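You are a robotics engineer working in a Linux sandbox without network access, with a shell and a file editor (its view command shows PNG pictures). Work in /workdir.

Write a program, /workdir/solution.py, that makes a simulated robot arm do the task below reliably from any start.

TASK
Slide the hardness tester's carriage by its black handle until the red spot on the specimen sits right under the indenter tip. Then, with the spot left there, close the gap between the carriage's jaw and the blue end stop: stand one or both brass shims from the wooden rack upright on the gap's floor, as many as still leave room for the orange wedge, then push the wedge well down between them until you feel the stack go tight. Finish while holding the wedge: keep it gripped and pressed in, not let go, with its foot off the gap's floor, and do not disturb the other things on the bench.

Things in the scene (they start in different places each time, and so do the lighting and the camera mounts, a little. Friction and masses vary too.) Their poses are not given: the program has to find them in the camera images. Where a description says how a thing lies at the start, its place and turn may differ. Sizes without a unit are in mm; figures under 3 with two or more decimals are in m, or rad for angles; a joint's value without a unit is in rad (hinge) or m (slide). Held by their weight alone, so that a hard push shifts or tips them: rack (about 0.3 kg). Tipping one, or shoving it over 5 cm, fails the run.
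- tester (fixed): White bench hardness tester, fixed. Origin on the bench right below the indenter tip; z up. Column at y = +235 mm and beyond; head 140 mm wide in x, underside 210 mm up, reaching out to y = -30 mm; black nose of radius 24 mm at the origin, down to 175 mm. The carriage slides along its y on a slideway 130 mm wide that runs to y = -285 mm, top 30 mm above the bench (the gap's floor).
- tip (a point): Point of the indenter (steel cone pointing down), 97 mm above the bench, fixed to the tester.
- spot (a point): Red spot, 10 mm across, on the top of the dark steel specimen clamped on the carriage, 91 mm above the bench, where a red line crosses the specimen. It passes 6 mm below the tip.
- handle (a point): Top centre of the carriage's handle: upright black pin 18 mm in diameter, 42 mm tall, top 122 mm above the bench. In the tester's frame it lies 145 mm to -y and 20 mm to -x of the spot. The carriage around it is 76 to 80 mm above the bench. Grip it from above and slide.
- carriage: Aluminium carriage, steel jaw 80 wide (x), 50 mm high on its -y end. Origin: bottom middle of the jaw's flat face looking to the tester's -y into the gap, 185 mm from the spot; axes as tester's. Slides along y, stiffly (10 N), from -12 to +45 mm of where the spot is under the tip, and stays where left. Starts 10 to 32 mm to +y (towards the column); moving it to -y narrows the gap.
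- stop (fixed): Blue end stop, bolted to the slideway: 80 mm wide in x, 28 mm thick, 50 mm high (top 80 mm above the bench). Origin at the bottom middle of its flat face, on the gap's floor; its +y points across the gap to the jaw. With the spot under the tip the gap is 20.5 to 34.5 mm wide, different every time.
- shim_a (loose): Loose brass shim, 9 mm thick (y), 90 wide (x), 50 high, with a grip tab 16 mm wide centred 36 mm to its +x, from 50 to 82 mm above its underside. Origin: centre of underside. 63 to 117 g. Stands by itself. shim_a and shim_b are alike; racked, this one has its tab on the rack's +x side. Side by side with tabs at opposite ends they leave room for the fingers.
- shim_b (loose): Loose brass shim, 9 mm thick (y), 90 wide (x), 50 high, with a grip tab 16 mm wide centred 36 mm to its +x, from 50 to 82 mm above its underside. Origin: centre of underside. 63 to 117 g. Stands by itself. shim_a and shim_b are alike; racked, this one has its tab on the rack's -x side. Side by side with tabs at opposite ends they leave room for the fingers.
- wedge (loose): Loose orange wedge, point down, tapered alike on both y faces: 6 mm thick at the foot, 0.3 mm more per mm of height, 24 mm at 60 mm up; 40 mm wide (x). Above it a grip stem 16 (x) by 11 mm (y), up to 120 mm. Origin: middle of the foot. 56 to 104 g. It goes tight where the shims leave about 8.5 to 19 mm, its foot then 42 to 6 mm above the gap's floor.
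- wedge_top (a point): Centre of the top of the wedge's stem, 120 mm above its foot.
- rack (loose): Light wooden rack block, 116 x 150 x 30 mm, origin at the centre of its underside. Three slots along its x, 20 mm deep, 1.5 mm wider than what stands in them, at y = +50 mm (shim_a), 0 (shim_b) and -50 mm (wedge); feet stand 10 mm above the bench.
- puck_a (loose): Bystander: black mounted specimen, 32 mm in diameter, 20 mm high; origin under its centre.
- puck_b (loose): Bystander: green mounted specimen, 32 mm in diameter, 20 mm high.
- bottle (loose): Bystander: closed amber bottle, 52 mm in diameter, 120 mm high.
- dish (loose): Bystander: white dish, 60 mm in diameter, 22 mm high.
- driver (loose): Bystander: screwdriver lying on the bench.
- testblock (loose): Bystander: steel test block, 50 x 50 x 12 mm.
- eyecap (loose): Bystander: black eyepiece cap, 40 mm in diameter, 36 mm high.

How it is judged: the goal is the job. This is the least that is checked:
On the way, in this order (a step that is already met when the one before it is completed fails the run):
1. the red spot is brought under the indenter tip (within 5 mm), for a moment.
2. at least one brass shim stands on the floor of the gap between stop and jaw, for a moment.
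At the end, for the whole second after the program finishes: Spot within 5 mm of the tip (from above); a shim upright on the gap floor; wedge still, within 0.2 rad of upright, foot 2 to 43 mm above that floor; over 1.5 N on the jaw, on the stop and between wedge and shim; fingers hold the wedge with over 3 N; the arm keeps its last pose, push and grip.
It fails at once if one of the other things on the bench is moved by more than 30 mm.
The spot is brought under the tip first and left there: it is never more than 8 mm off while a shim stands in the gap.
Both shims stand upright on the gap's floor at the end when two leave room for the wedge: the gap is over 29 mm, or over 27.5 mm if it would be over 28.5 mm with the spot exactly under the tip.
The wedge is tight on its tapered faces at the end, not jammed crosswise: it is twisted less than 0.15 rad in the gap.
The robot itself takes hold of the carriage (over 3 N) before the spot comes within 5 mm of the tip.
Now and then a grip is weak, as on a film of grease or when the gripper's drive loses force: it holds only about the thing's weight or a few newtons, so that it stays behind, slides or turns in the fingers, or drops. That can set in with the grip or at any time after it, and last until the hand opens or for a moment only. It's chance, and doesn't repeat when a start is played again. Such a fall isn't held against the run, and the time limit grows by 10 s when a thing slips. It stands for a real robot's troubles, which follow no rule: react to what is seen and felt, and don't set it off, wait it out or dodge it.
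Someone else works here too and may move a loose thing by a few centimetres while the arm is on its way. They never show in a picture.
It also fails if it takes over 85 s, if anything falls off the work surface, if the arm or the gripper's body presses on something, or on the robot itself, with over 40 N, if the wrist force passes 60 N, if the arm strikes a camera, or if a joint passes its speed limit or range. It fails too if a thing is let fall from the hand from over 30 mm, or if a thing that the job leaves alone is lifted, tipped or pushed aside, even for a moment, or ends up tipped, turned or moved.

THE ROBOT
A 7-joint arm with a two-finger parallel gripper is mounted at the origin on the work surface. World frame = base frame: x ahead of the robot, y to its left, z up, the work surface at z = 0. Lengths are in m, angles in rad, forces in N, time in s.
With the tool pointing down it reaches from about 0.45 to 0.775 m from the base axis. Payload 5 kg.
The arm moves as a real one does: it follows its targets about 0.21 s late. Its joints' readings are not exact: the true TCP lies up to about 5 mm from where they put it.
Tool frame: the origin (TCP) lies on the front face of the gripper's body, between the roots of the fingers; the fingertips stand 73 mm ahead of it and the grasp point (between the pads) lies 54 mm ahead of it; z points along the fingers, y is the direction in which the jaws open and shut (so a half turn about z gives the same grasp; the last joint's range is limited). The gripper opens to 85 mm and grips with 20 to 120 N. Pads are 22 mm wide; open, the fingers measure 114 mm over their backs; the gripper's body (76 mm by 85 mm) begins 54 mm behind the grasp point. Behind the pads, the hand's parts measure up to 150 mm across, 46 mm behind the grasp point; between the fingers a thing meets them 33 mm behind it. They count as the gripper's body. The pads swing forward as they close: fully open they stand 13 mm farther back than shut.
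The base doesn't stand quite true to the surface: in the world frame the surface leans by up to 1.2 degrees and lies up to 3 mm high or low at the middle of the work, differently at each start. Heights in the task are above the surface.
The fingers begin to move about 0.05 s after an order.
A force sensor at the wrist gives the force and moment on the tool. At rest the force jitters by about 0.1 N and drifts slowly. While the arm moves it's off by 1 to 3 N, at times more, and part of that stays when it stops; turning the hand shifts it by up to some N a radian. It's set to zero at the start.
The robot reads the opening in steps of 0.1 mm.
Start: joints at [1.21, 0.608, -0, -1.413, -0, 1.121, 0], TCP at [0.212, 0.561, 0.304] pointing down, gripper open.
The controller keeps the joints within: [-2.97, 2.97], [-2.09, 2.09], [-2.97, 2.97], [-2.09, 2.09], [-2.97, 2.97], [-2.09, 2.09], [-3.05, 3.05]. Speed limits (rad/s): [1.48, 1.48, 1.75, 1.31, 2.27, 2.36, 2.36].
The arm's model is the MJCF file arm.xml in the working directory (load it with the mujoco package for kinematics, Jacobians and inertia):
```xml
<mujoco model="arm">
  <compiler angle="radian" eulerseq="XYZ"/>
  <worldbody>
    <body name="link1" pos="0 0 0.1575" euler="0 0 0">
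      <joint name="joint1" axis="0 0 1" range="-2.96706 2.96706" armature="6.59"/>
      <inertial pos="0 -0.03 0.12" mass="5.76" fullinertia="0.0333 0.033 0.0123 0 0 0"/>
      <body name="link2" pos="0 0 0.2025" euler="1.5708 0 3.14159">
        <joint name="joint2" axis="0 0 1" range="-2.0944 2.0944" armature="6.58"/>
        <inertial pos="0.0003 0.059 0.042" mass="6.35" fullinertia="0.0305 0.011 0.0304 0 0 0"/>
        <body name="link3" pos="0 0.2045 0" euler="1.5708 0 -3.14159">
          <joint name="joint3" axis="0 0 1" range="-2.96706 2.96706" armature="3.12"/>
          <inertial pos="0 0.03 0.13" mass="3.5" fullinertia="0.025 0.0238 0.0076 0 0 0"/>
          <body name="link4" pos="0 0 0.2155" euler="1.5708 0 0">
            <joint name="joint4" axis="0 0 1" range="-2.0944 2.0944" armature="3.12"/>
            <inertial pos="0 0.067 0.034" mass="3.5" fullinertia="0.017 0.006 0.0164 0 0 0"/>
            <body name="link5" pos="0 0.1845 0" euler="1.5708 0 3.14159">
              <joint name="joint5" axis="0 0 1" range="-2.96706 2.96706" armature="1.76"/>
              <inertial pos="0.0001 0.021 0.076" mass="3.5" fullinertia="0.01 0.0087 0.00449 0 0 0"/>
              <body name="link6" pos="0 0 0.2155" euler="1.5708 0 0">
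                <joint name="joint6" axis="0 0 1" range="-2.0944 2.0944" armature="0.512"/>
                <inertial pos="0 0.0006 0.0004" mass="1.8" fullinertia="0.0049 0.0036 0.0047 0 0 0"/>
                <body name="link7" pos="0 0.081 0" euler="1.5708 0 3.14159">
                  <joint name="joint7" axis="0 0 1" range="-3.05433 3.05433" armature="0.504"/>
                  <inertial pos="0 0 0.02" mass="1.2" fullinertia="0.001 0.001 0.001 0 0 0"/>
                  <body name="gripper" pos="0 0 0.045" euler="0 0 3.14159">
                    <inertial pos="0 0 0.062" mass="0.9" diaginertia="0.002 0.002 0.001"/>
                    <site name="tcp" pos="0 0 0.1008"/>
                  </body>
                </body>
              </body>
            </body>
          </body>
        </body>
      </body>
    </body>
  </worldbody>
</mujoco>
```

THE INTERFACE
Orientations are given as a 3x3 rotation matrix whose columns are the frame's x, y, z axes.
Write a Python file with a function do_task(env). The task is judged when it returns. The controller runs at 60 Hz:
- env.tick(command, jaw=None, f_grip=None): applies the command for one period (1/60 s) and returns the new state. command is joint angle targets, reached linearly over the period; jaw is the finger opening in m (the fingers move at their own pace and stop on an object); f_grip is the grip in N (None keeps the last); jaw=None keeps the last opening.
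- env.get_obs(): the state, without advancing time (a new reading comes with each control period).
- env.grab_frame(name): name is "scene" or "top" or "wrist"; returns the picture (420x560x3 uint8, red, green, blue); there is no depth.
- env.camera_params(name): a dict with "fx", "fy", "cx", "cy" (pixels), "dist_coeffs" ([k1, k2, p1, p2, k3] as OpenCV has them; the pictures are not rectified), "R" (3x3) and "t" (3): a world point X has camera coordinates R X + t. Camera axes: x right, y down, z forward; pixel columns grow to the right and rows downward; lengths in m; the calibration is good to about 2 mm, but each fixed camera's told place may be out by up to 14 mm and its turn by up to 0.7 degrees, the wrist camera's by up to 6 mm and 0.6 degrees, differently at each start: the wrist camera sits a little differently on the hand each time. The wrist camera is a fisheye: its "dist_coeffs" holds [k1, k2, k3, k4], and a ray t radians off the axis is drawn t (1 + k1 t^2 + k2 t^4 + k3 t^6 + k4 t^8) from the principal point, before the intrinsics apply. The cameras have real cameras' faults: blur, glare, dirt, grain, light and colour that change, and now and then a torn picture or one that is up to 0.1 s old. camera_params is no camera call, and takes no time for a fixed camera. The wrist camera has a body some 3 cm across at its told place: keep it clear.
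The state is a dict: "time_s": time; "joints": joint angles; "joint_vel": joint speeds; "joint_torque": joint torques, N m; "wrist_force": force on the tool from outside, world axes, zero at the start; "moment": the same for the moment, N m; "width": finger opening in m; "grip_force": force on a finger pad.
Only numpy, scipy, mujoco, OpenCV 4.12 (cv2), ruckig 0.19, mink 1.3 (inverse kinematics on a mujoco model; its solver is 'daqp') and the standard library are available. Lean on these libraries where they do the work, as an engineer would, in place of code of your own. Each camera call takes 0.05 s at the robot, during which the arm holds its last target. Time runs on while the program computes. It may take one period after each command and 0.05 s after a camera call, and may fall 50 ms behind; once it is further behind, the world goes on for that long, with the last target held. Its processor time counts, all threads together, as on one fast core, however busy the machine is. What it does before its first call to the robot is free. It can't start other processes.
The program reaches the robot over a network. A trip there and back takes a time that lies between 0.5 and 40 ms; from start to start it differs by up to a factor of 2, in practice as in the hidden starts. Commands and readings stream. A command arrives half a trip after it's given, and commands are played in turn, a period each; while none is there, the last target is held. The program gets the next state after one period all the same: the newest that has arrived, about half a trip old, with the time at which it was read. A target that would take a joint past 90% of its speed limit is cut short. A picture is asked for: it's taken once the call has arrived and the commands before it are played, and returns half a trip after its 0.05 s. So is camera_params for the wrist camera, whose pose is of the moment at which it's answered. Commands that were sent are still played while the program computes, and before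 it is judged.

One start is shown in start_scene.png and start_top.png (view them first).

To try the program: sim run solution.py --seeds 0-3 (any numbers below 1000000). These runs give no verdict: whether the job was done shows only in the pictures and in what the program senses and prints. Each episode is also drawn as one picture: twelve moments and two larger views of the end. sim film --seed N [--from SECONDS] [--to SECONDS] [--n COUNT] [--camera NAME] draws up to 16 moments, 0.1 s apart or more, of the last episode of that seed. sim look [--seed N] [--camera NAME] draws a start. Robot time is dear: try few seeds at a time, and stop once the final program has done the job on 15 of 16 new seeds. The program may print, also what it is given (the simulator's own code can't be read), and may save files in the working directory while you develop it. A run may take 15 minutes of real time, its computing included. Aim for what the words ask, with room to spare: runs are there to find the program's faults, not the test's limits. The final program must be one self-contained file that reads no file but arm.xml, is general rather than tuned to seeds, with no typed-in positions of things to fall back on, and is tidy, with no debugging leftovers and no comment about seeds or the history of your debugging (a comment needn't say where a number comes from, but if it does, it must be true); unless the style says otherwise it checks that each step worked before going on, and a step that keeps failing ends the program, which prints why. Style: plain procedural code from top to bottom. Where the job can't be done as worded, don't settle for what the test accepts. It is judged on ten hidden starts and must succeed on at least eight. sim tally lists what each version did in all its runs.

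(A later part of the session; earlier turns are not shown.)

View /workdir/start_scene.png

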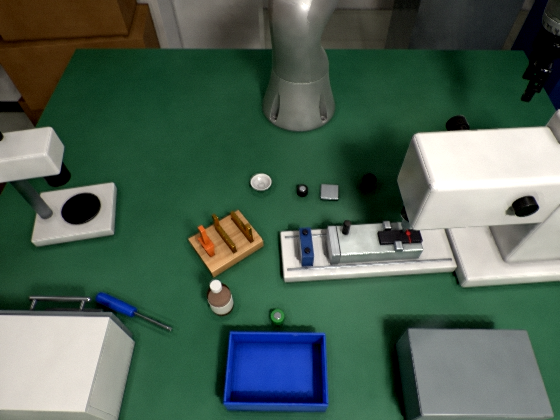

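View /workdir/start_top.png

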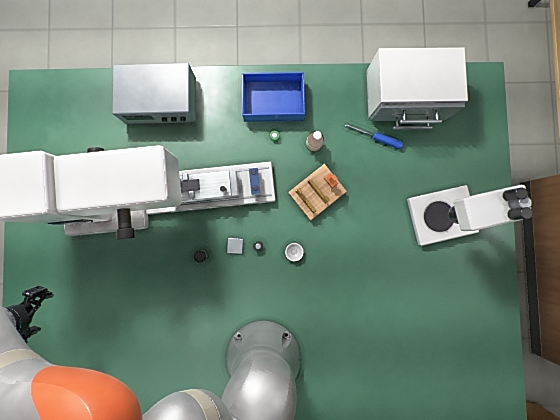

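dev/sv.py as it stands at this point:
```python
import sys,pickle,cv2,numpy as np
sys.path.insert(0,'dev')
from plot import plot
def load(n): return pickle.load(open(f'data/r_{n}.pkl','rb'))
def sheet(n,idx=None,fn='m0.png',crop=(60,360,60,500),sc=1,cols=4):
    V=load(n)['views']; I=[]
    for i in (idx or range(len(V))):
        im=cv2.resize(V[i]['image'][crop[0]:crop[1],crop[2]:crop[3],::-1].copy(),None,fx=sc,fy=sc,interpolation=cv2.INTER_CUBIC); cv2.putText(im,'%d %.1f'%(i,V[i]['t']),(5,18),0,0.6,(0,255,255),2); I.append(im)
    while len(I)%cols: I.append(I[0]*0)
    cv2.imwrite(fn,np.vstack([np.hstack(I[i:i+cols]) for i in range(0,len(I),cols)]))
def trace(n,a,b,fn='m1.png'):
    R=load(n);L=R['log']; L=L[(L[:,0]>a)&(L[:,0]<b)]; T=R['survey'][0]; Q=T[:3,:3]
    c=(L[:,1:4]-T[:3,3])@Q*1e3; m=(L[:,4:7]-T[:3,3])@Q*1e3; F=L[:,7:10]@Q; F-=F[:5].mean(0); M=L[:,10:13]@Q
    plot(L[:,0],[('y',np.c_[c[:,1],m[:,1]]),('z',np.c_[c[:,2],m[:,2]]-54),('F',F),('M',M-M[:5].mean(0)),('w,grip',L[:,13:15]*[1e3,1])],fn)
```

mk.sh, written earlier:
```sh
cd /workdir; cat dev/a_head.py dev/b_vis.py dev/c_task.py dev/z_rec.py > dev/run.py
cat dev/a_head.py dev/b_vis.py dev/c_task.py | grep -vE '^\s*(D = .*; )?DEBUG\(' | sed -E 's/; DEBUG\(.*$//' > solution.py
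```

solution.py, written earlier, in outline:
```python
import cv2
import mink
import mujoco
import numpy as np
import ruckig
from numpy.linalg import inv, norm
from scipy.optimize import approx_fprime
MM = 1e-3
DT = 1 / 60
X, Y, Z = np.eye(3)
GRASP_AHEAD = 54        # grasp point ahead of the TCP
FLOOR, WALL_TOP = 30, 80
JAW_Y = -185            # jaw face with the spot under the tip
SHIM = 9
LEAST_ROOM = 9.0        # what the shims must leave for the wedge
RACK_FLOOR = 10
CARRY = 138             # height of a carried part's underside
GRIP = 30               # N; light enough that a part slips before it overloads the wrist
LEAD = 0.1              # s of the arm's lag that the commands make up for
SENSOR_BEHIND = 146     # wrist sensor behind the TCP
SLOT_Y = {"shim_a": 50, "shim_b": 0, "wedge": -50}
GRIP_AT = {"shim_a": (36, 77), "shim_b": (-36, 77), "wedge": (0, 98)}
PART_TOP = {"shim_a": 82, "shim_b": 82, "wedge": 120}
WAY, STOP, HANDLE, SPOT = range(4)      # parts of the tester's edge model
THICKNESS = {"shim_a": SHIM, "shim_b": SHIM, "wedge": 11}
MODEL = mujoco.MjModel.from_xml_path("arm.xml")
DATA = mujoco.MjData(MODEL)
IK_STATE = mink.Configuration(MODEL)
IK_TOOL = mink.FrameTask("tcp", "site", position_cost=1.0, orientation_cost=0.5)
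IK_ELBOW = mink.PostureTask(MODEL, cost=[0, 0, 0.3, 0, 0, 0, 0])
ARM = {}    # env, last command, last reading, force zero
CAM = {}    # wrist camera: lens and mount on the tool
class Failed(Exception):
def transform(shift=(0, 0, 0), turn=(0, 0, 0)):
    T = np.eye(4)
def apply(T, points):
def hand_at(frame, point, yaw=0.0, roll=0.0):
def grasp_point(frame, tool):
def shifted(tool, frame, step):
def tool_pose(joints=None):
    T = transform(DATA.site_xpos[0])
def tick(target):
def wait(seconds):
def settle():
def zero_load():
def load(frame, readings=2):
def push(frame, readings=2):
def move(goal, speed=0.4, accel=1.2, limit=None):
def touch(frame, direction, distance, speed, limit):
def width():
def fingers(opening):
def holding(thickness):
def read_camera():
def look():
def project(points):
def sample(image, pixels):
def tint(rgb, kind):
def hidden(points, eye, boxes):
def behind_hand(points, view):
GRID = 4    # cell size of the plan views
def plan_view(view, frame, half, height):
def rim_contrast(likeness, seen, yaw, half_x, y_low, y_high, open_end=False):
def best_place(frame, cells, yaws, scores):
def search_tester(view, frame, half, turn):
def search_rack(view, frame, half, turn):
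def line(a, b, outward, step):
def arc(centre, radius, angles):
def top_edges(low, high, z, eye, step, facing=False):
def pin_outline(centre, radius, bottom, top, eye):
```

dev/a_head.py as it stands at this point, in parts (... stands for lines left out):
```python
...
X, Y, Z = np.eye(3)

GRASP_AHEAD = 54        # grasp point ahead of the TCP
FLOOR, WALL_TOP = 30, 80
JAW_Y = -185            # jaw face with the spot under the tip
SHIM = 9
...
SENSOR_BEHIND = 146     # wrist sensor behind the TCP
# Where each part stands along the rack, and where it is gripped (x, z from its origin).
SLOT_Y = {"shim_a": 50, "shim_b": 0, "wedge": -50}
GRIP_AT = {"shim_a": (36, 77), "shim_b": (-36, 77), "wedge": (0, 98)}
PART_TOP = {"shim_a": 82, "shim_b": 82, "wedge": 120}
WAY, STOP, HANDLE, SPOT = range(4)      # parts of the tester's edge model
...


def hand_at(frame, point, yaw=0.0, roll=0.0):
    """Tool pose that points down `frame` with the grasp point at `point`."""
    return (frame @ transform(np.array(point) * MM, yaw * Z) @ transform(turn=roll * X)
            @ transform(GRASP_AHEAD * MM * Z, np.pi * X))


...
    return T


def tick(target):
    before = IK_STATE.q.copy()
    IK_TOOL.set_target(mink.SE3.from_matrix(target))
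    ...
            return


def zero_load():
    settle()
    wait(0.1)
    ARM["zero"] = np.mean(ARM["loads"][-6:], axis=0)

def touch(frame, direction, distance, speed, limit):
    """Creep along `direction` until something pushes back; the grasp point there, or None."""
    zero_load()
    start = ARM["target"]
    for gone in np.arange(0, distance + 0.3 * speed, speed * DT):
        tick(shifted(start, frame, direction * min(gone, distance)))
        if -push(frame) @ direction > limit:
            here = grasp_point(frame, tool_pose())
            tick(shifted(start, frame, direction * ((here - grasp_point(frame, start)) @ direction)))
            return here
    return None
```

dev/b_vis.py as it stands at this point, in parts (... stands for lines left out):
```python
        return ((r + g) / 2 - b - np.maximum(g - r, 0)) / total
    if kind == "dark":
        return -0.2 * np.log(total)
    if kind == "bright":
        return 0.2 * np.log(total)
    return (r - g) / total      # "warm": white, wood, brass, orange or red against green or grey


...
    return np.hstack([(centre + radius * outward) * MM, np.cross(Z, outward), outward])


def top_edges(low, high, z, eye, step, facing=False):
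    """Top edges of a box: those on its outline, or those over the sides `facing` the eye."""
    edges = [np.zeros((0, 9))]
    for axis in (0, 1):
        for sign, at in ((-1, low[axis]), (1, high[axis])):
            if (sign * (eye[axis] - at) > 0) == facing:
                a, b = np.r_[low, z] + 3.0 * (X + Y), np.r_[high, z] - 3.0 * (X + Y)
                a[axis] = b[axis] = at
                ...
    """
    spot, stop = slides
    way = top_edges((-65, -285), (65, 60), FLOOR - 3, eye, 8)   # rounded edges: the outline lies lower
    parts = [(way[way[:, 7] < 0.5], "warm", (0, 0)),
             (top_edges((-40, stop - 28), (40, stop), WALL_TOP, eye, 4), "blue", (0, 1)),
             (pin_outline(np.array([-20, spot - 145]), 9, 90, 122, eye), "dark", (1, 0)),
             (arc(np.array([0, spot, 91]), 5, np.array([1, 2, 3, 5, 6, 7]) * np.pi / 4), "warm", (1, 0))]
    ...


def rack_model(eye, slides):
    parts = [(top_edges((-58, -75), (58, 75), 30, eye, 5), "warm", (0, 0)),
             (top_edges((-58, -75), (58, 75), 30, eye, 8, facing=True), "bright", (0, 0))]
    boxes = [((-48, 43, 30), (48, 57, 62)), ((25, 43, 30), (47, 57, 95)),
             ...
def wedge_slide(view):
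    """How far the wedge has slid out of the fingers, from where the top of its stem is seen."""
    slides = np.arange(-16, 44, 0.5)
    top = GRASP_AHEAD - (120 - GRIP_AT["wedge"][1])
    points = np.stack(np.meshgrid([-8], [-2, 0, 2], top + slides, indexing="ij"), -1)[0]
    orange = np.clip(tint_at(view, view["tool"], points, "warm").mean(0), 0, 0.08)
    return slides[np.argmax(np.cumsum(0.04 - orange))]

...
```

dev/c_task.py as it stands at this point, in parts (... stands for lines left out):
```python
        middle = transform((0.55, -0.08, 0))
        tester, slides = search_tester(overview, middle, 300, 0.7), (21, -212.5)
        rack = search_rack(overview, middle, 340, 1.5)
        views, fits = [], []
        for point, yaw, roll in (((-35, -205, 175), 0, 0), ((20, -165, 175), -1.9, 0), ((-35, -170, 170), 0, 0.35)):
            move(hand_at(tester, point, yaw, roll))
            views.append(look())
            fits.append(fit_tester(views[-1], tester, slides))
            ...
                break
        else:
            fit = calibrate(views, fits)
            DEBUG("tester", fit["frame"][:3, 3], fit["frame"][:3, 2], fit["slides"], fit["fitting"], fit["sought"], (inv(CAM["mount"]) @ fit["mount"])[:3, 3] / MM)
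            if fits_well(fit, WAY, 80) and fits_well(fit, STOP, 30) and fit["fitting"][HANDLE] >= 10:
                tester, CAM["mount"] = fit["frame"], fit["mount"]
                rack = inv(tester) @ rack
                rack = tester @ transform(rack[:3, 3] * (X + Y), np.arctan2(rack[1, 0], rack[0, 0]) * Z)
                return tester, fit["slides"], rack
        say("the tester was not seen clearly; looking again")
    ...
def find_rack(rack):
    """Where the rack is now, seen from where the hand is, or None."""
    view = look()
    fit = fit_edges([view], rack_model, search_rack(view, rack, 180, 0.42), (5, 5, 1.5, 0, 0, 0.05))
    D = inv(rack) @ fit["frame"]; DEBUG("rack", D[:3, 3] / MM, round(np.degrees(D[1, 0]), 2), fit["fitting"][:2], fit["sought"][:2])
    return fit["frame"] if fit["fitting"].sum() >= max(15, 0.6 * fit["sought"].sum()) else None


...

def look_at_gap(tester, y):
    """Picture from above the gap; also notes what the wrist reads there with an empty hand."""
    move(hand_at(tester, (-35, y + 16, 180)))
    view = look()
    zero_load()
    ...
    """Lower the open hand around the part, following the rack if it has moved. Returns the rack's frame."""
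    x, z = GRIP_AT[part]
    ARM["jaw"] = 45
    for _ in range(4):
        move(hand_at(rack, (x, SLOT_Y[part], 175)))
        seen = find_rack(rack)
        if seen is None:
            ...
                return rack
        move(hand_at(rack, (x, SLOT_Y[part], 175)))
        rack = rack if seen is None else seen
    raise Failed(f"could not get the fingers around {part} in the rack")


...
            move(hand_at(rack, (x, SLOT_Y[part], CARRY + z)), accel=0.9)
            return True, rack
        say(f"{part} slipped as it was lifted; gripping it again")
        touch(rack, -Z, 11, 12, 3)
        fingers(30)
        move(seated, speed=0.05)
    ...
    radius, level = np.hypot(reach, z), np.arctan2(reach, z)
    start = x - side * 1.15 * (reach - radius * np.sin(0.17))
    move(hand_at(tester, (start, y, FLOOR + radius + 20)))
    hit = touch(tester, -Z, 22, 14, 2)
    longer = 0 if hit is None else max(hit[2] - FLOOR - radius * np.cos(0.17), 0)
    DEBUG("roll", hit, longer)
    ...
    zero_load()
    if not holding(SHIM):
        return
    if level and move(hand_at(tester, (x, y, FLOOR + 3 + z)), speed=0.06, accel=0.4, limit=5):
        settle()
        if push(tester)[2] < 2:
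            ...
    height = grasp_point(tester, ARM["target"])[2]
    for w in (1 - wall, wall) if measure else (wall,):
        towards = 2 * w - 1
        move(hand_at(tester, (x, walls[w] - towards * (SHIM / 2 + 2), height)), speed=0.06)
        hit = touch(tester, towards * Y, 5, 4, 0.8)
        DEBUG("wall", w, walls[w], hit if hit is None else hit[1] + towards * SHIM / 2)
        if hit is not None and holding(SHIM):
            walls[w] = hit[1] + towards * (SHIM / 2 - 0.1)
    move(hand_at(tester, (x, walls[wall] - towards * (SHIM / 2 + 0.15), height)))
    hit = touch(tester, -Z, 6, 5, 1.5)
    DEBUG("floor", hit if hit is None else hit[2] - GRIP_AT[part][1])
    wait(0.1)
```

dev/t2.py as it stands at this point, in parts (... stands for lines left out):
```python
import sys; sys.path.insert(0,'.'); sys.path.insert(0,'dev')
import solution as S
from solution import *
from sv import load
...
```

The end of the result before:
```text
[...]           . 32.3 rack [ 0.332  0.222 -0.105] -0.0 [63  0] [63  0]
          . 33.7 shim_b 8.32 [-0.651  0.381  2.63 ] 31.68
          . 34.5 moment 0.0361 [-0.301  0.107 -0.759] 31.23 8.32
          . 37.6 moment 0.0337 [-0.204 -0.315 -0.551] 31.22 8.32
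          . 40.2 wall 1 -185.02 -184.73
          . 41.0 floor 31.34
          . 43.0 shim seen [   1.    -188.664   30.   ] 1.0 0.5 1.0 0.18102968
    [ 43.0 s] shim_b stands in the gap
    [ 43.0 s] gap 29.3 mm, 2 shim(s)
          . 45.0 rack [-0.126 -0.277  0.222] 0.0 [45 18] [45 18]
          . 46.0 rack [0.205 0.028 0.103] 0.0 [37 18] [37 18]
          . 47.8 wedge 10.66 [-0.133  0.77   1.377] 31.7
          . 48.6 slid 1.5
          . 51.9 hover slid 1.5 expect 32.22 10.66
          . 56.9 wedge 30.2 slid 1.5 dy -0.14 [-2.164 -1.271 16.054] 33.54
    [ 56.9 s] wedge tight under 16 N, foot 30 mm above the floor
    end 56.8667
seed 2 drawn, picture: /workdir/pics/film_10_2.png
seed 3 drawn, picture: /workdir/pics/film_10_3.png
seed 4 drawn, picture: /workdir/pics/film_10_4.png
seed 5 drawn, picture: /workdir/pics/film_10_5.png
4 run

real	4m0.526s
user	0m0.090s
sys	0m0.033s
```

```bash
cd /workdir; cat > dev/t3.py <<'E'
import sys; sys.path.insert(0,'.'); sys.path.insert(0,'dev')
from solution import *
from sv import *
I=[]
for n in sys.argv[1:]:
    R=load(n); CAM.update(R['cam']); v=R['views'][1]
    im=cv2.resize(v['image'][235:305,165:365,::-1].copy(),None,fx=6,fy=6,interpolation=cv2.INTER_CUBIC); im=(255*(im/255)**0.6).astype('u1')
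    for s in(-1,1):
        for x in(-11,11):
            for z in (60,23):
                p=project(apply(inv(CAM['mount']),np.array([x,s*42.7,z])*MM)); cv2.circle(im,tuple(((p-[165,235]+.5)*6).astype(int)),3,(0,0,255),-1)
    cv2.putText(im,n,(500,30),0,1,(0,255,255),2); I.append(im)
cv2.imwrite('m2.png',np.vstack(I))
E
python dev/t3.py e89f6 b4d84 66857 d9aa7; python - <<'E'
import sys; sys.path.insert(0,'dev')
from sv import *
V=load('b4d84')['views']; print([round(v['t'],1) for v in V])
sheet('b4d84',[7,8,11,12,16,17],'m0.png',(100,310,190,350),3.6,3); trace('b4d84',48,58.5)
E
```

View /workdir/m0.png

View /workdir/m1.png

View /workdir/m2.png

```text
[3.8, 5.5, 7.6, 9.8, 15.4, 17.3, 18.7, 30.8, 39.4, 41.4, 42.8, 53.2, 59.4, 61.6, 62.6, 65.2, 68.5, 73.7]
```

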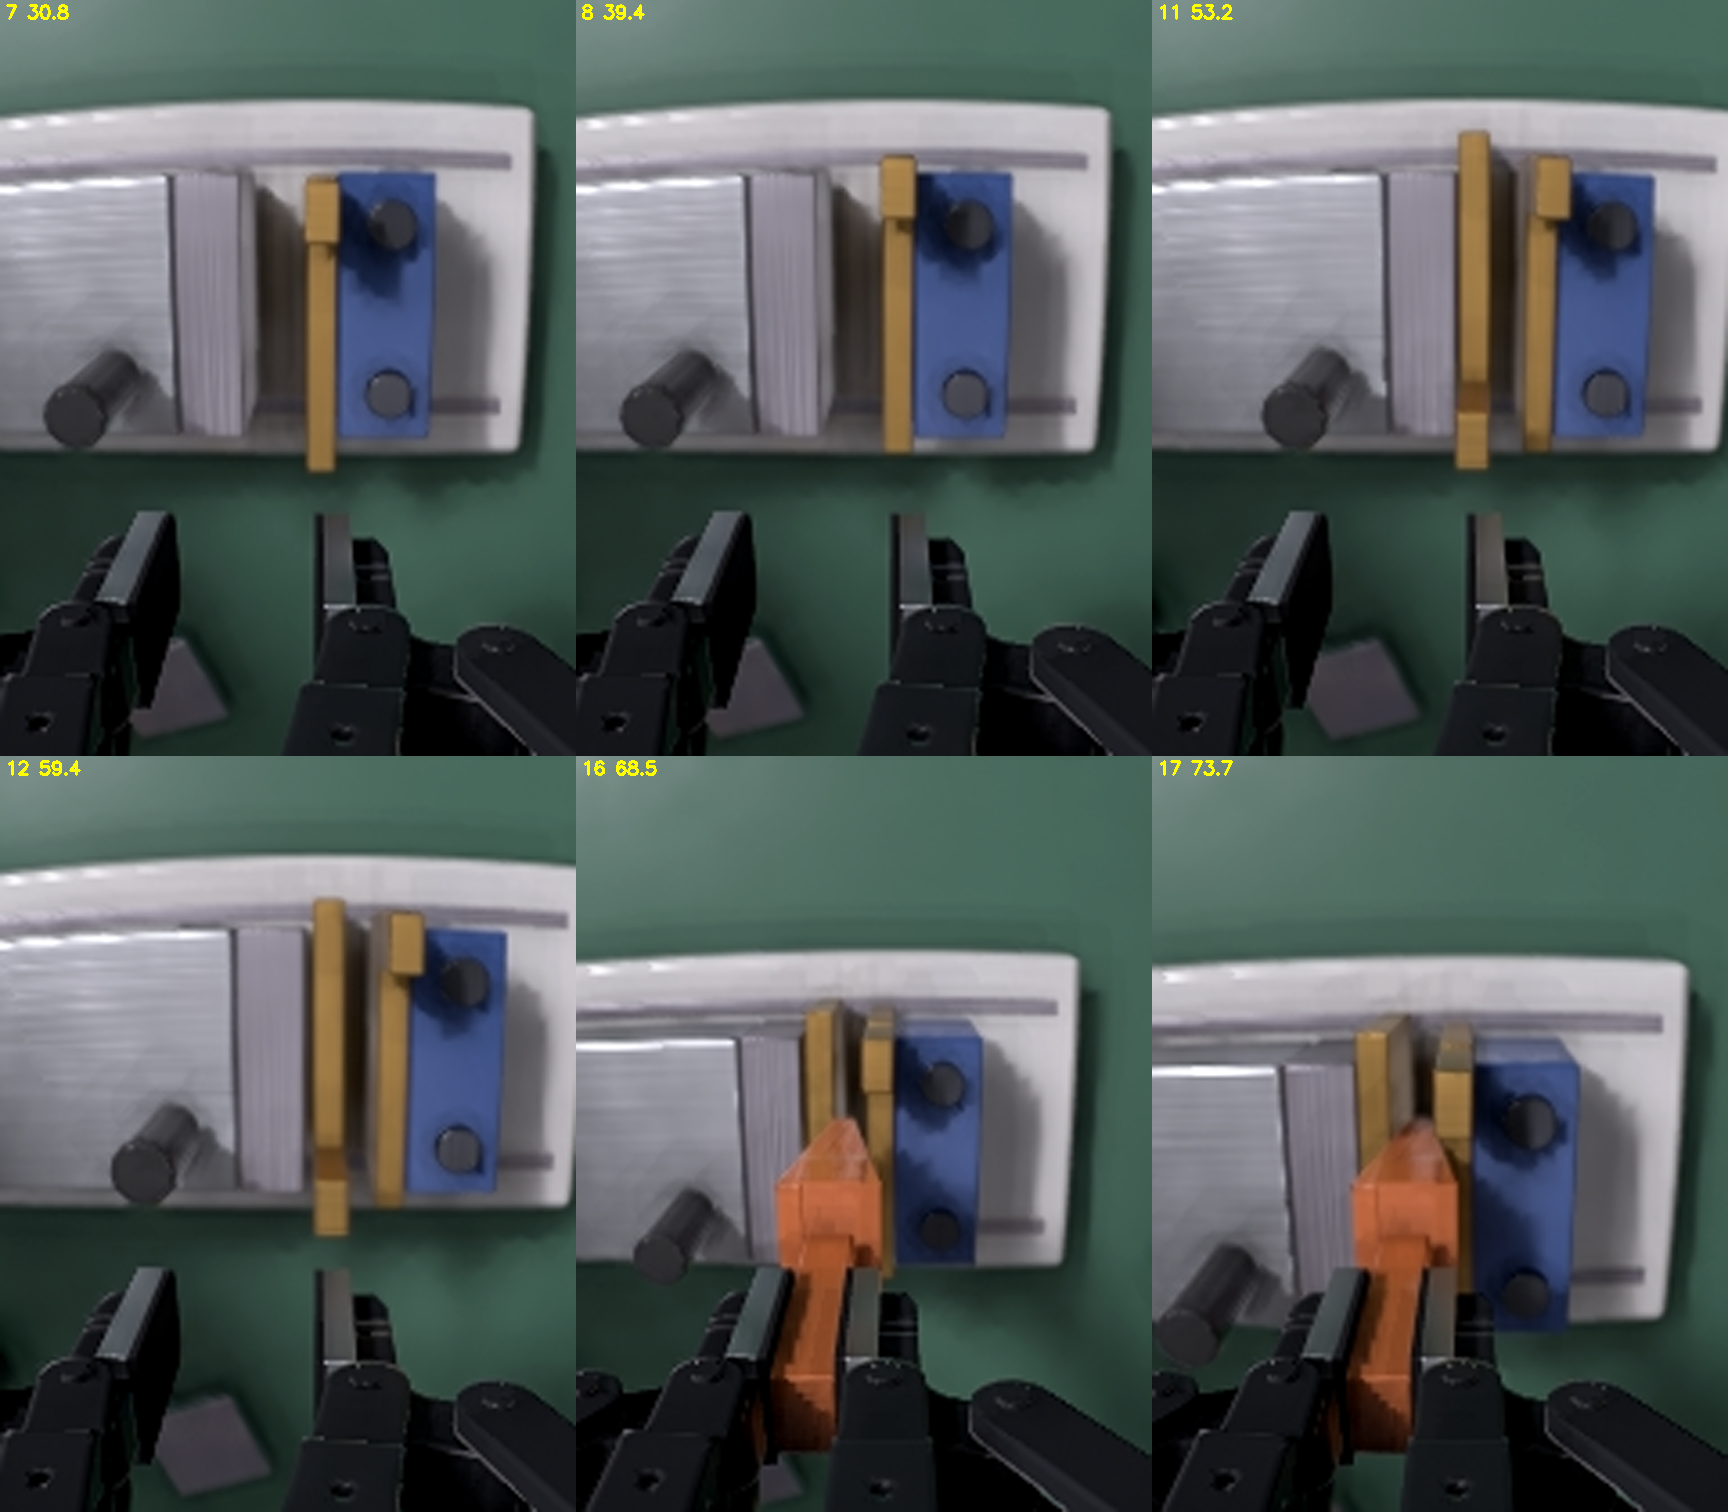

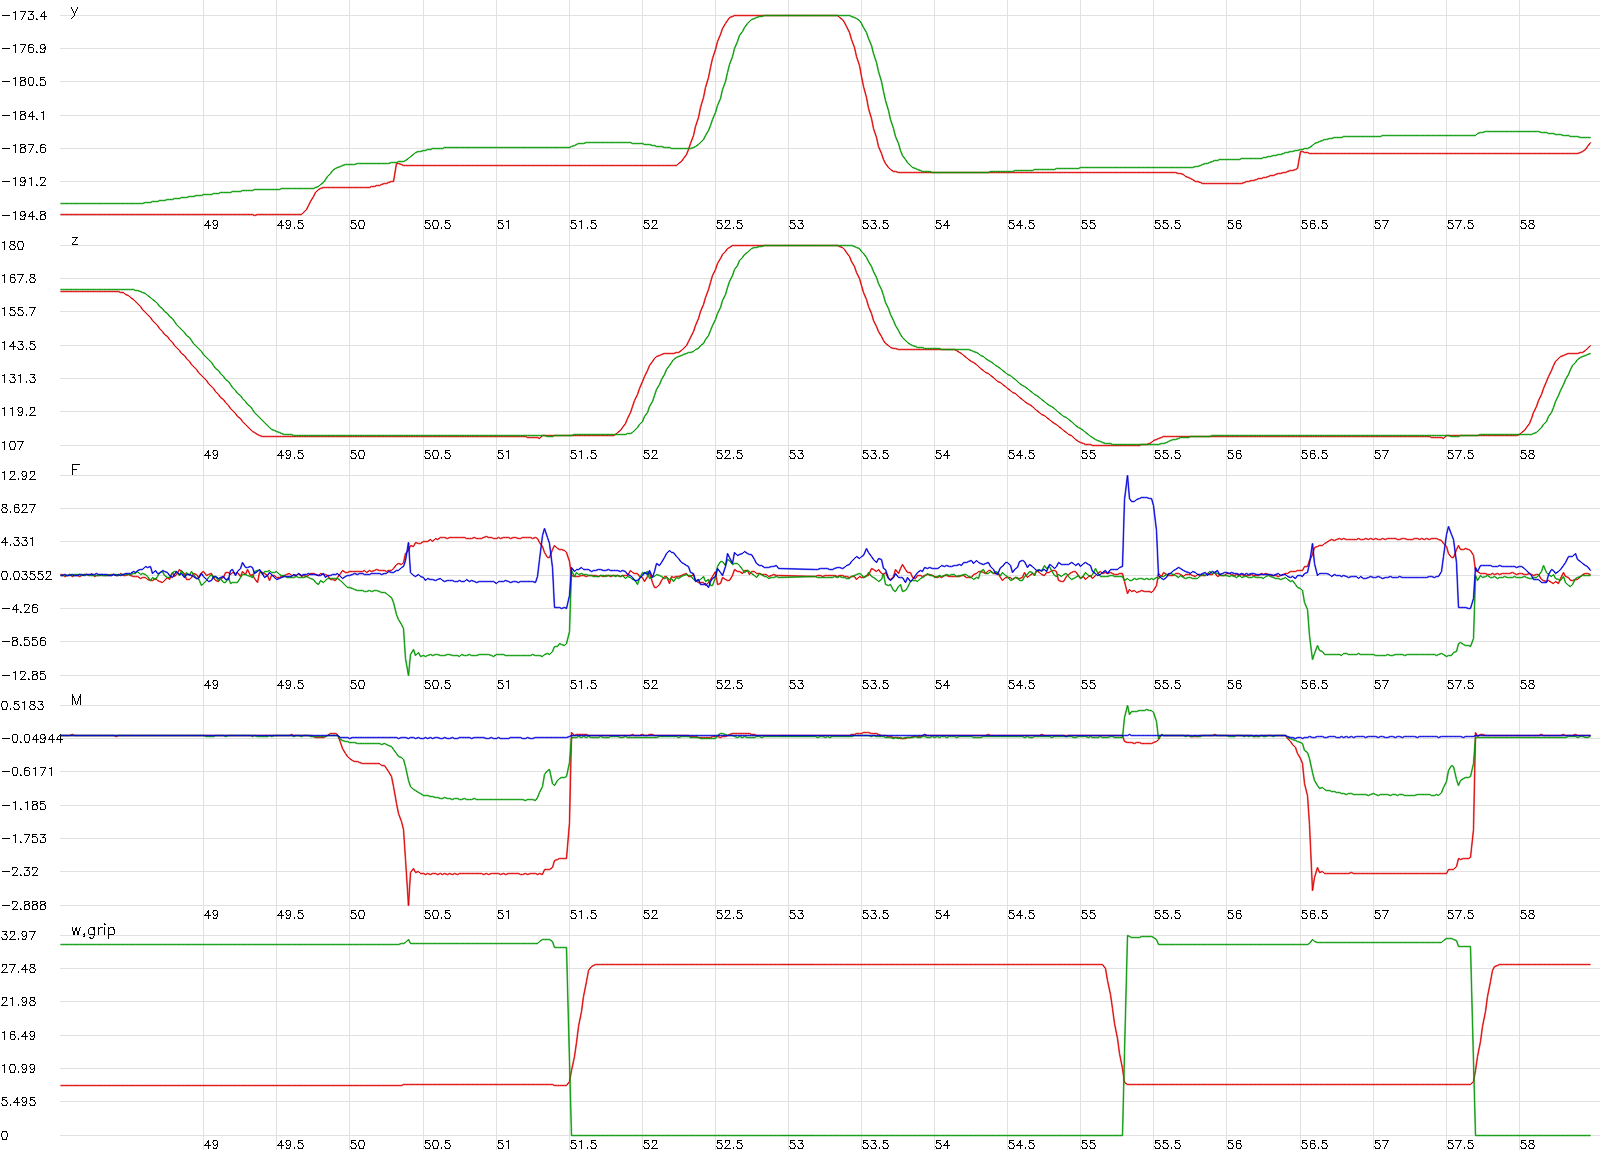

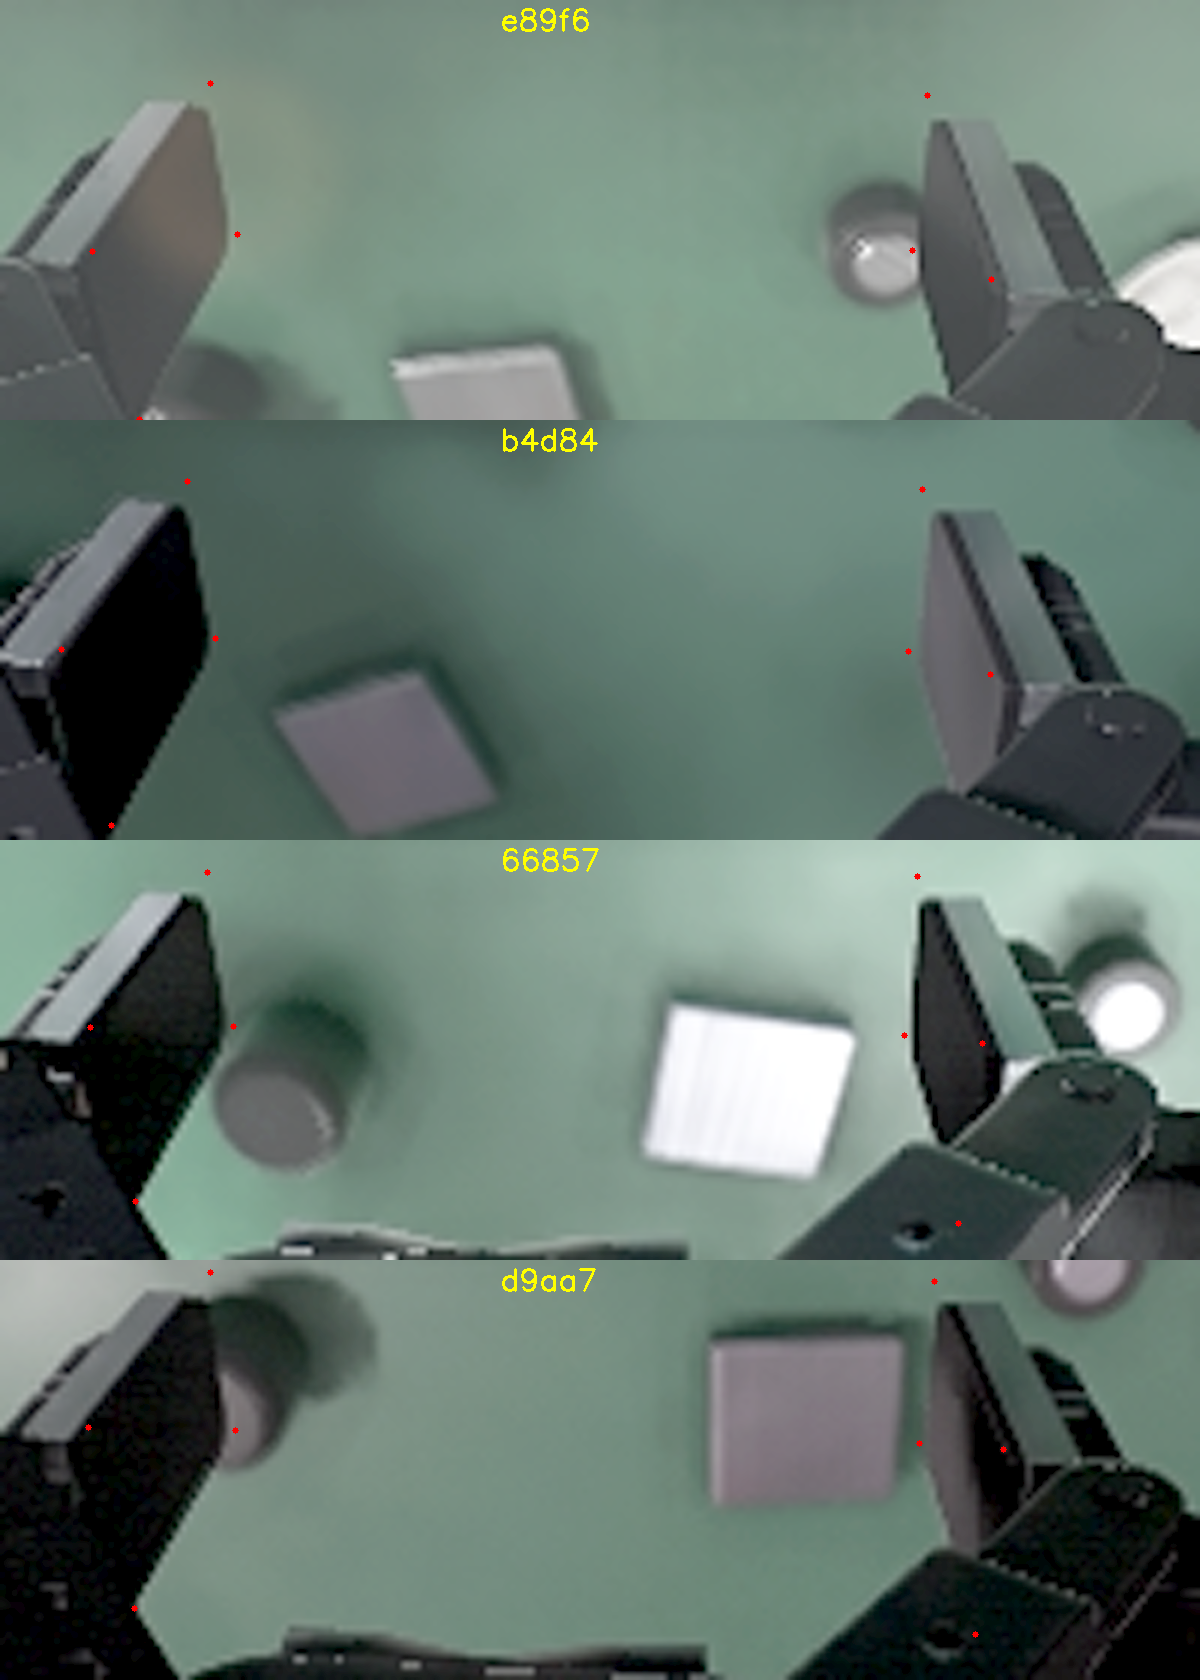

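```bash
cd /workdir; python - <<'E'
def rep(f,*pairs):
    s=open(f).read()
    for a,b in pairs:
        assert a in s,a
        s=s.replace(a,b)
    open(f,'w').write(s)
rep('dev/a_head.py',
('''    """Tool pose that points down `frame` with the grasp point at `point`."""
    return (frame @ transform(np.array(point) * MM, yaw * Z) @ transform(turn=roll * X)
''','''    """Tool pose that points down `frame`, but for the hand's lean, with the grasp point at `point`."""
    return (frame @ transform(np.array(point) * MM, ARM["lean"] * Y) @ transform(turn=yaw * Z) @ transform(turn=roll * X)
'''),
('(36, 77), "shim_b": (-36, 77)','(36, 75), "shim_b": (-36, 75)'),
('''    zero_load()
    start = ARM["target"]
    for gone''','''    start, origin = ARM["target"], grasp_point(frame, tool_pose(IK_STATE.q))
    for gone'''),
('(here - grasp_point(frame, start))','(here - origin)'),
('''def tick(target):''','''def choose_lean(tester):
    """The elbow cannot fold enough to reach a near tester straight down; then the hand leans about its jaw axis."""
    nearest = apply(tester, np.array([-50, -220, 0]) * MM)[:2]
    outward = tester[:2, 0] @ nearest / norm(nearest)
    ARM["lean"] = np.clip((WRIST_NEAREST - norm(nearest) / MM) / (WRIST_TO_GRASP * outward), 0, 0.35)


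def tick(target):'''),
('FLOOR, WALL_TOP','WRIST_TO_GRASP = 281\nWRIST_NEAREST = 421     # least distance of the wrist from the base axis\nFLOOR, WALL_TOP'))
rep('dev/b_vis.py',
('''def top_edges(low, high, z, eye, step, facing=False):
    """Top edges of a box: those on its outline, or those over the sides `facing` the eye."""''','''def top_edges(low, high, z, eye, step):
    """The top edges of a box that lie on its outline."""'''),
('if (sign * (eye[axis] - at) > 0) == facing:','if sign * (eye[axis] - at) < 0:'),
('''"warm", (0, 0)),
             (top_edges((-58, -75), (58, 75), 30, eye, 8, facing=True), "bright", (0, 0))]''','"warm", (0, 0))]'),
('''    if kind == "bright":
        return 0.2 * np.log(total)
''',''),
('''    top = GRASP_AHEAD - (120 - GRIP_AT["wedge"][1])
    points = np.stack(np.meshgrid([-8], [-2, 0, 2], top + slides, indexing="ij"), -1)[0]
    orange = np.clip(tint_at(view, view["tool"], points, "warm").mean(0), 0, 0.08)''','''    wedge = view["tool"] @ inv(hand_at(np.eye(4), (0, 0, GRIP_AT["wedge"][1])))
    points = np.stack(np.meshgrid([-8], [-2, 0, 2], PART_TOP["wedge"] - slides, indexing="ij"), -1)[0]
    orange = np.clip(tint_at(view, wedge, points, "warm").mean(0), 0, 0.08)'''))
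s=open('dev/c_task.py').read()
a=s.index('    for _ in range(4):\n        move(hand_at(rack, (x, SLOT_Y[part], 175)))'); b=s.index('    raise Failed(f"could not get the fingers')
s=s[:a]+'''    for _ in range(5):
        move(hand_at(rack, (-35 - 125 * ARM["lean"], SLOT_Y[part], 175)))       # camera over the rack
        seen = find_rack(rack)
        if seen is None:
            move(hand_at(rack, (-60, 0, 260)))
            rack = search_rack(look(), rack, 260, 0.9)
            continue
        rack, moved = seen, norm(seen[:3, 3] - rack[:3, 3]) / MM
        if moved > 20:
            say(f"the rack has moved by {moved:.0f} mm")
            continue
        move(hand_at(rack, (x, SLOT_Y[part], RACK_FLOOR + PART_TOP[part] + 26)))
        seen = find_rack(rack)
        if seen is not None and np.all(abs(inv(rack) @ seen)[:2, 3] < np.array([10, 3]) * MM):
            zero_load()
            if move(hand_at(rack, (x, SLOT_Y[part], RACK_FLOOR + z)), speed=0.06, limit=8):
                return rack
        move(hand_at(rack, (x, SLOT_Y[part], 175)))
'''+s[b:]
open('dev/c_task.py','w').write(s)
rep('dev/c_task.py',
('(5, 5, 1.5, 0, 0, 0.05)','(5, 5, 2, 0, 0, 0.05)'),
('''fit["fitting"].sum() >= max(15, 0.6 * fit["sought"].sum())''','fits_well(fit, 0, 8)'),
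('''        views, fits = [], []
''','''        choose_lean(tester)
        views, fits = [], []
'''),
('''                rack = inv(tester) @ rack
''','''                choose_lean(tester)
                rack = inv(tester) @ rack
'''),
('jaw=85,','lean=0.0, jaw=85,'),
('''        touch(rack, -Z, 11, 12, 3)''','''        zero_load()
        touch(rack, -Z, 11, 12, 3)'''),
('''    hit = touch(tester, -Z, 22''','''    zero_load()
    hit = touch(tester, -Z, 22'''),
('''        move(hand_at(tester, (x, walls[w] - towards * (SHIM / 2 + 2), height)), speed=0.06)
        hit = touch(tester, towards * Y, 5, 4, 0.8)''','''        move(hand_at(tester, (x, walls[w] - towards * (SHIM / 2 + 2), height)), speed=0.06)
        zero_load()
        hit = touch(tester, towards * Y, 5, 4, 0.8)'''),
('''    hit = touch(tester, -Z, 6, 5, 1.5)''','''    zero_load()
    hit = touch(tester, -Z, 7, 5, 1.5)'''),
('FLOOR + 3 + z','FLOOR + 3.5 + z'),
('move(hand_at(tester, (-35, y + 16, 180)))','move(hand_at(tester, (-35 - 100 * ARM["lean"], y + 16, 180)))'),
('''            move(hand_at(tester, point, yaw, roll))''','''            move(hand_at(tester, point - 100 * ARM["lean"] * X, yaw, roll))'''),
('DEBUG("tester",','DEBUG("tester", "lean", ARM["lean"],'))
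E
sh dev/mk.sh; python -c "import solution"; time sim run dev/run.py --seeds 2,3,4,6
```

```text
seed 2: ran (47.48 s, 0.26 s of it while the program computed)
  peaks (forces smoothed over 0.04 s; joint_speed as a share of its limit): {'wrist_N': 16.64, 'joint_speed': 0.89}
  printed:
    id e89f6
          .  5.5 view [ 0.588  0.269 -0.003] [  15.457 -209.754] [53 41 18  0] [72 41 22  3]
          .  7.6 view [ 0.595  0.275 -0.002] [  15.148 -209.999] [63 43  9  0] [63 46  9  0]
          .  9.7 view [ 0.588  0.27  -0.003] [  15.406 -209.806] [43 41 13  0] [67 41 22  3]
          .  9.7 tester lean 0.0 [0.593 0.27  0.002] [ 0.004 -0.012  1.   ] [  15.594 -209.482] [160 125  42   1] [203 128  56   6] [-0.932 -3.826 -4.805]
          . 11.9 handle 16.94 [[-0.984  1.491  3.097] [ 0.31   0.19   0.018]] 29.22
          . 12.9 slid [[-1.399  9.898  0.859] [ 2.027  0.238  0.004]] 29.23 16.94
          . 14.9 after [   0.098 -209.459] [52 23 18  6] [69 23 22  6] [-0.108 -0.211  0.066]
    [ 14.9 s] spot under the tip, +0.1 mm off
          . 16.4 rack [ 5.258 -1.188  0.124] 1.53 [81  0] [81  0]
          . 17.6 rack [ 7.997 -0.089  0.596] 0.14 [21  0] [23  0]
          . 19.1 shim_a 8.32 [-0.009  0.183  2.089] 31.65
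          . 19.9 moment 0.0205 [-0.322 -0.064 -0.578] 31.28 8.32
          . 22.8 moment 0.0249 [-0.162 -0.701 -0.617] 31.26 8.32
          . 25.3 wall 0 -209.48 -209.42
          . 26.2 floor 30.87
          . 28.3 shim seen [   1.    -203.482   30.   ] 1.0 0.16732468 1.0 0.08737655
    [ 28.3 s] shim_a stands in the gap
    [ 28.3 s] gap 24.4 mm, 1 shim(s)
          . 30.1 rack [-0.286  0.556 -0.315] -0.01 [86  0] [86  0]
          . 31.1 rack [ 0.552 -0.167  0.698] -0.15 [43  0] [43  0]
          . 32.9 wedge 10.66 [-0.275  0.449  1.381] 31.71
          . 33.7 slid 1.5
          . 36.8 hover slid 2.0 expect 18.62 10.8
          . 43.2 wedge 16.6 slid -6.0 dy 0.06 [0.133 0.029 2.832] 19.56
    [ 43.2 s] the wedge is not pressed in firmly; gripping it again
          . 46.2 wedge 15.6 slid 0.0 dy -0.01 [-2.749 -0.917 15.725] 34.44
    [ 46.2 s] wedge tight under 16 N, foot 16 mm above the floor
    end 46.1583
seed 3: ran (67.9 s, 0.15 s of it while the program computed)
  peaks (forces smoothed over 0.04 s; joint_speed as a share of its limit): {'wrist_N': 20.35, 'joint_speed': 0.89}
  printed:
    id b4d84
          .  5.5 view [ 0.418  0.333 -0.002] [  24.518 -213.865] [68 38 14  0] [68 41 22  0]
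          .  7.6 view [ 0.42   0.332 -0.003] [  27.064 -213.693] [62 42 13  0] [62 46 13  0]
          .  9.7 view [ 0.418  0.333 -0.002] [  24.872 -213.689] [69 36 13  0] [69 41 22  0]
          .  9.7 tester lean 0.12 [ 0.419  0.332 -0.002] [-0.015 -0.008  1.   ] [  25.451 -213.63 ] [199 116  44   0] [199 128  59   0] [-0.126 -0.656 -0.908]
          . 11.9 handle 16.94 [[-1.111  2.334  4.908] [ 0.361  0.3   -0.029]] 29.17
          . 13.2 slid [[-4.207 10.234  8.414] [ 1.961  1.022 -0.209]] 29.65 16.94
          . 15.2 after [  -0.492 -213.547] [63 23 15  6] [63 23 22  6] [ 0.102 -0.21   0.057]
    [ 15.2 s] spot under the tip, -0.5 mm off
          . 17.0 rack [ 2.321 -7.027  1.373] -0.15 [79  0] [79  0]
          . 18.2 rack [ 8.003 -0.479  0.651] -0.21 [23  0] [25  0]
          . 19.7 shim_a 8.32 [ 0.424 -0.142  1.789] 31.44
          . 20.5 moment 0.0408 [-0.22   0.035 -1.06 ] 31.11 8.32
          . 23.6 moment 0.0548 [ 0.548 -0.022 -0.688] 31.11 8.32
          . 26.2 wall 1 -185.49 -185.24
          . 27.6 wall 0 -213.63 -213.56
          . 28.6 floor 30.47
          . 30.8 shim seen [  -1.   -208.63   30.  ] 1.0 0.20335677 1.0 0.006098378
    [ 30.8 s] shim_a stands in the gap
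          . 32.7 rack [-0.037  0.174  0.365] -0.06 [78  0] [78  0]
          . 33.7 rack [ 0.624 -0.109  0.213] 0.04 [68  0] [68  0]
          . 35.3 shim_b 8.32 [-0.491  0.752  2.651] 32.02
          . 36.0 moment 0.0091 [ 0.095 -0.092 -0.612] 31.55 8.32
    [ 36.0 s] shim_b slipped as it was lifted; gripping it again
          . 38.4 shim_b 8.32 [-0.874  0.401  2.95 ] 31.52
          . 39.1 moment 0.0126 [-0.335 -0.13  -0.959] 30.98 8.32
          . 42.4 moment 0.0096 [-0.242 -0.118 -0.667] 31.0 8.32
    [ 42.5 s] shim_b has turned in the fingers; rolling it down onto the floor
          . 45.4 roll None 0
          . 48.0 rolled 0.82 [ 0.284 -0.01  -0.874]
          . 49.3 wall 1 -185.34 -185.15
          . 50.5 floor 30.74
          . 52.5 shim seen [   2.    -191.457   30.   ] 1.0 0.4183047 1.0 0.0
    [ 52.5 s] shim_b stands in the gap
    [ 52.5 s] gap 28.2 mm, 2 shim(s)
          . 54.6 rack [-0.086  0.079  0.354] -0.06 [85  0] [85  0]
          . 55.7 rack [ 0.529 -0.355  0.39 ] 0.03 [34  0] [34  0]
          . 57.4 wedge 10.66 [-0.106  0.101  0.99 ] 31.79
          . 58.2 slid 2.0
          . 61.6 hover slid 2.0 expect 35.98 10.66
          . 66.6 wedge 32.6 slid 2.0 dy 0.01 [-1.604 -0.899 17.146] 33.89
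    [ 66.6 s] wedge tight under 17 N, foot 33 mm above the floor
    end 66.575
seed 4: ran (60.16 s, 0.19 s of it while the program computed)
  peaks (forces smoothed over 0.04 s; joint_speed as a share of its limit): {'wrist_N': 16.0, 'joint_speed': 0.89}
  printed:
    id 66857
          .  5.5 view [ 0.524  0.312 -0.006] [  29.019 -213.829] [92 46 19  0] [94 46 22  0]
          .  7.6 view [ 0.526  0.312 -0.007] [  32.783 -213.685] [66 46  3  0] [66 46  4  0]
          .  9.7 view [ 0.525  0.315 -0.007] [  29.322 -213.804] [67 41 15  0] [69 41 22  0]
          .  9.7 tester lean 0.0 [ 0.526  0.311 -0.   ] [0.02  0.004 1.   ] [  29.218 -213.868] [225 137  40   0] [229 138  49   0] [-0.571  3.049 -7.13 ]
          . 11.9 handle 16.94 [[-0.753  1.66   3.049] [ 0.274  0.169  0.022]] 29.17
          . 13.3 slid [[-3.523 10.194  2.537] [ 2.004  0.702  0.016]] 29.45 16.94
          . 15.3 after [   0.015 -213.807] [94 28 21  6] [94 28 22  6] [ 0.123 -0.317 -0.024]
    [ 15.3 s] spot under the tip, +0.0 mm off
          . 17.1 rack [ 2.481 -9.624  0.885] 0.09 [81  0] [81  0]
          . 18.3 rack [ 8.008 -0.133  0.958] -0.03 [19  0] [21  0]
          . 19.8 shim_a 8.32 [0.163 0.023 1.205] 31.56
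          . 20.5 moment 0.0334 [ 0.093 -0.013 -0.805] 31.37 8.32
          . 23.7 moment 0.0156 [-0.246  0.037 -0.697] 31.34 8.32
          . 26.3 wall 1 -184.98 -184.99
          . 27.7 wall 0 -213.87 -213.91
          . 28.7 floor 30.38
          . 30.8 shim seen [   0.    -208.368   30.   ] 1.0 0.17199126 1.0 0.023848874
    [ 30.8 s] shim_a stands in the gap
          . 32.7 rack [-0.199  0.203 -0.003] 0.03 [79  0] [79  0]
          . 33.8 rack [ 0.245  0.258 -0.08 ] -0.1 [63  0] [63  0]
          . 35.3 shim_b 8.32 [-0.358  0.112  1.965] 31.72
          . 36.1 moment 0.0355 [-0.045  0.154 -0.723] 31.33 8.32
          . 39.4 moment 0.0381 [ 0.117 -0.164 -0.293] 31.32 8.32
          . 41.9 wall 1 -185.09 -184.86
          . 42.9 floor 30.54
          . 44.9 shim seen [   1.    -190.312   30.   ] 1.0 0.42211348 1.0 0.064320214
    [ 44.9 s] shim_b stands in the gap
    [ 44.9 s] gap 28.8 mm, 2 shim(s)
          . 47.0 rack [-0.08   0.262 -0.12 ] 0.0 [85  0] [85  0]
          . 48.0 rack [ 0.398 -0.249  0.749] 0.05 [40  0] [40  0]
          . 49.7 wedge 10.66 [-0.095  0.176  1.087] 31.81
          . 50.5 slid 1.5
          . 53.9 hover slid 1.0 expect 33.84 10.66
          . 58.8 wedge 31.0 slid 1.5 dy -0.03 [-1.85  -1.219 15.735] 33.71
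    [ 58.8 s] wedge tight under 16 N, foot 31 mm above the floor
    end 58.8333
seed 6: ran (46.47 s, 0.16 s of it while the program computed)
  peaks (forces smoothed over 0.04 s; joint_speed as a share of its limit): {'wrist_N': 15.68, 'joint_speed': 0.89}
  printed:
    id 351db
          .  5.4 view [0.569 0.264 0.003] [  24.982 -210.858] [90 46 20  0] [94 46 22  0]
          .  7.5 view [0.57  0.267 0.003] [  28.294 -210.484] [65 46  3  0] [66 46  5  0]
          .  9.7 view [0.569 0.264 0.002] [  24.881 -210.543] [68 46 19  0] [69 46 22  0]
          .  9.7 tester lean 0.0 [0.571 0.265 0.002] [ 0.024 -0.008  1.   ] [  25.203 -210.243] [224 138  46   0] [229 138  52   0] [-2.372 -0.726  1.086]
          . 11.8 handle 16.94 [[-0.776  1.797  3.14 ] [ 0.221  0.184  0.015]] 29.22
          . 13.2 slid [[-3.203 10.442  5.912] [ 1.95   0.656 -0.002]] 29.73 16.94
          . 15.2 after [   0.209 -210.233] [66 23 22  6] [69 23 22  6] [-0.02  -0.363 -0.074]
    [ 15.2 s] spot under the tip, +0.2 mm off
          . 16.9 rack [-0.358 -4.63   1.4  ] -0.17 [80  0] [80  0]
          . 18.1 rack [ 4.01  -0.376  1.004] 0.14 [22  0] [22  0]
          . 19.6 shim_a 8.32 [ 0.088 -0.214  2.253] 31.82
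          . 20.4 moment 0.019 [-0.016  0.159 -0.905] 31.4 8.32
          . 23.5 moment 0.0257 [-0.191 -0.259 -0.987] 31.39 8.32
          . 26.0 wall 1 -184.79 -185.11
          . 27.3 wall 0 -210.24 -210.2
          . 28.2 floor 30.92
          . 30.4 shim seen [   1.    -205.243   30.   ] 0.77557105 0.0 1.0 0.0
    [ 30.4 s] shim_a stands in the gap
    [ 30.4 s] gap 24.9 mm, 1 shim(s)
          . 32.4 rack [0.009 0.363 0.184] -0.08 [85  0] [85  0]
          . 33.4 rack [ 0.435 -0.099  0.339] 0.04 [45  0] [45  0]
          . 35.1 wedge 10.66 [-0.337 -0.092  1.233] 31.81
          . 36.0 slid 1.0
          . 39.3 hover slid 1.0 expect 17.03 10.66
          . 45.1 wedge 14.2 slid 1.0 dy 0.11 [-2.783 -0.482 16.091] 33.83
    [ 45.1 s] wedge tight under 16 N, foot 14 mm above the floor
    end 45.1333
seed 2 drawn, picture: /workdir/pics/film_14_2.png
seed 3 drawn, picture: /workdir/pics/film_14_3.png
seed 4 drawn, picture: /workdir/pics/film_14_4.png
seed 6 drawn, picture: /workdir/pics/film_14_6.png
4 run

real	3m39.252s
user	0m0.054s
sys	0m0.043s
```

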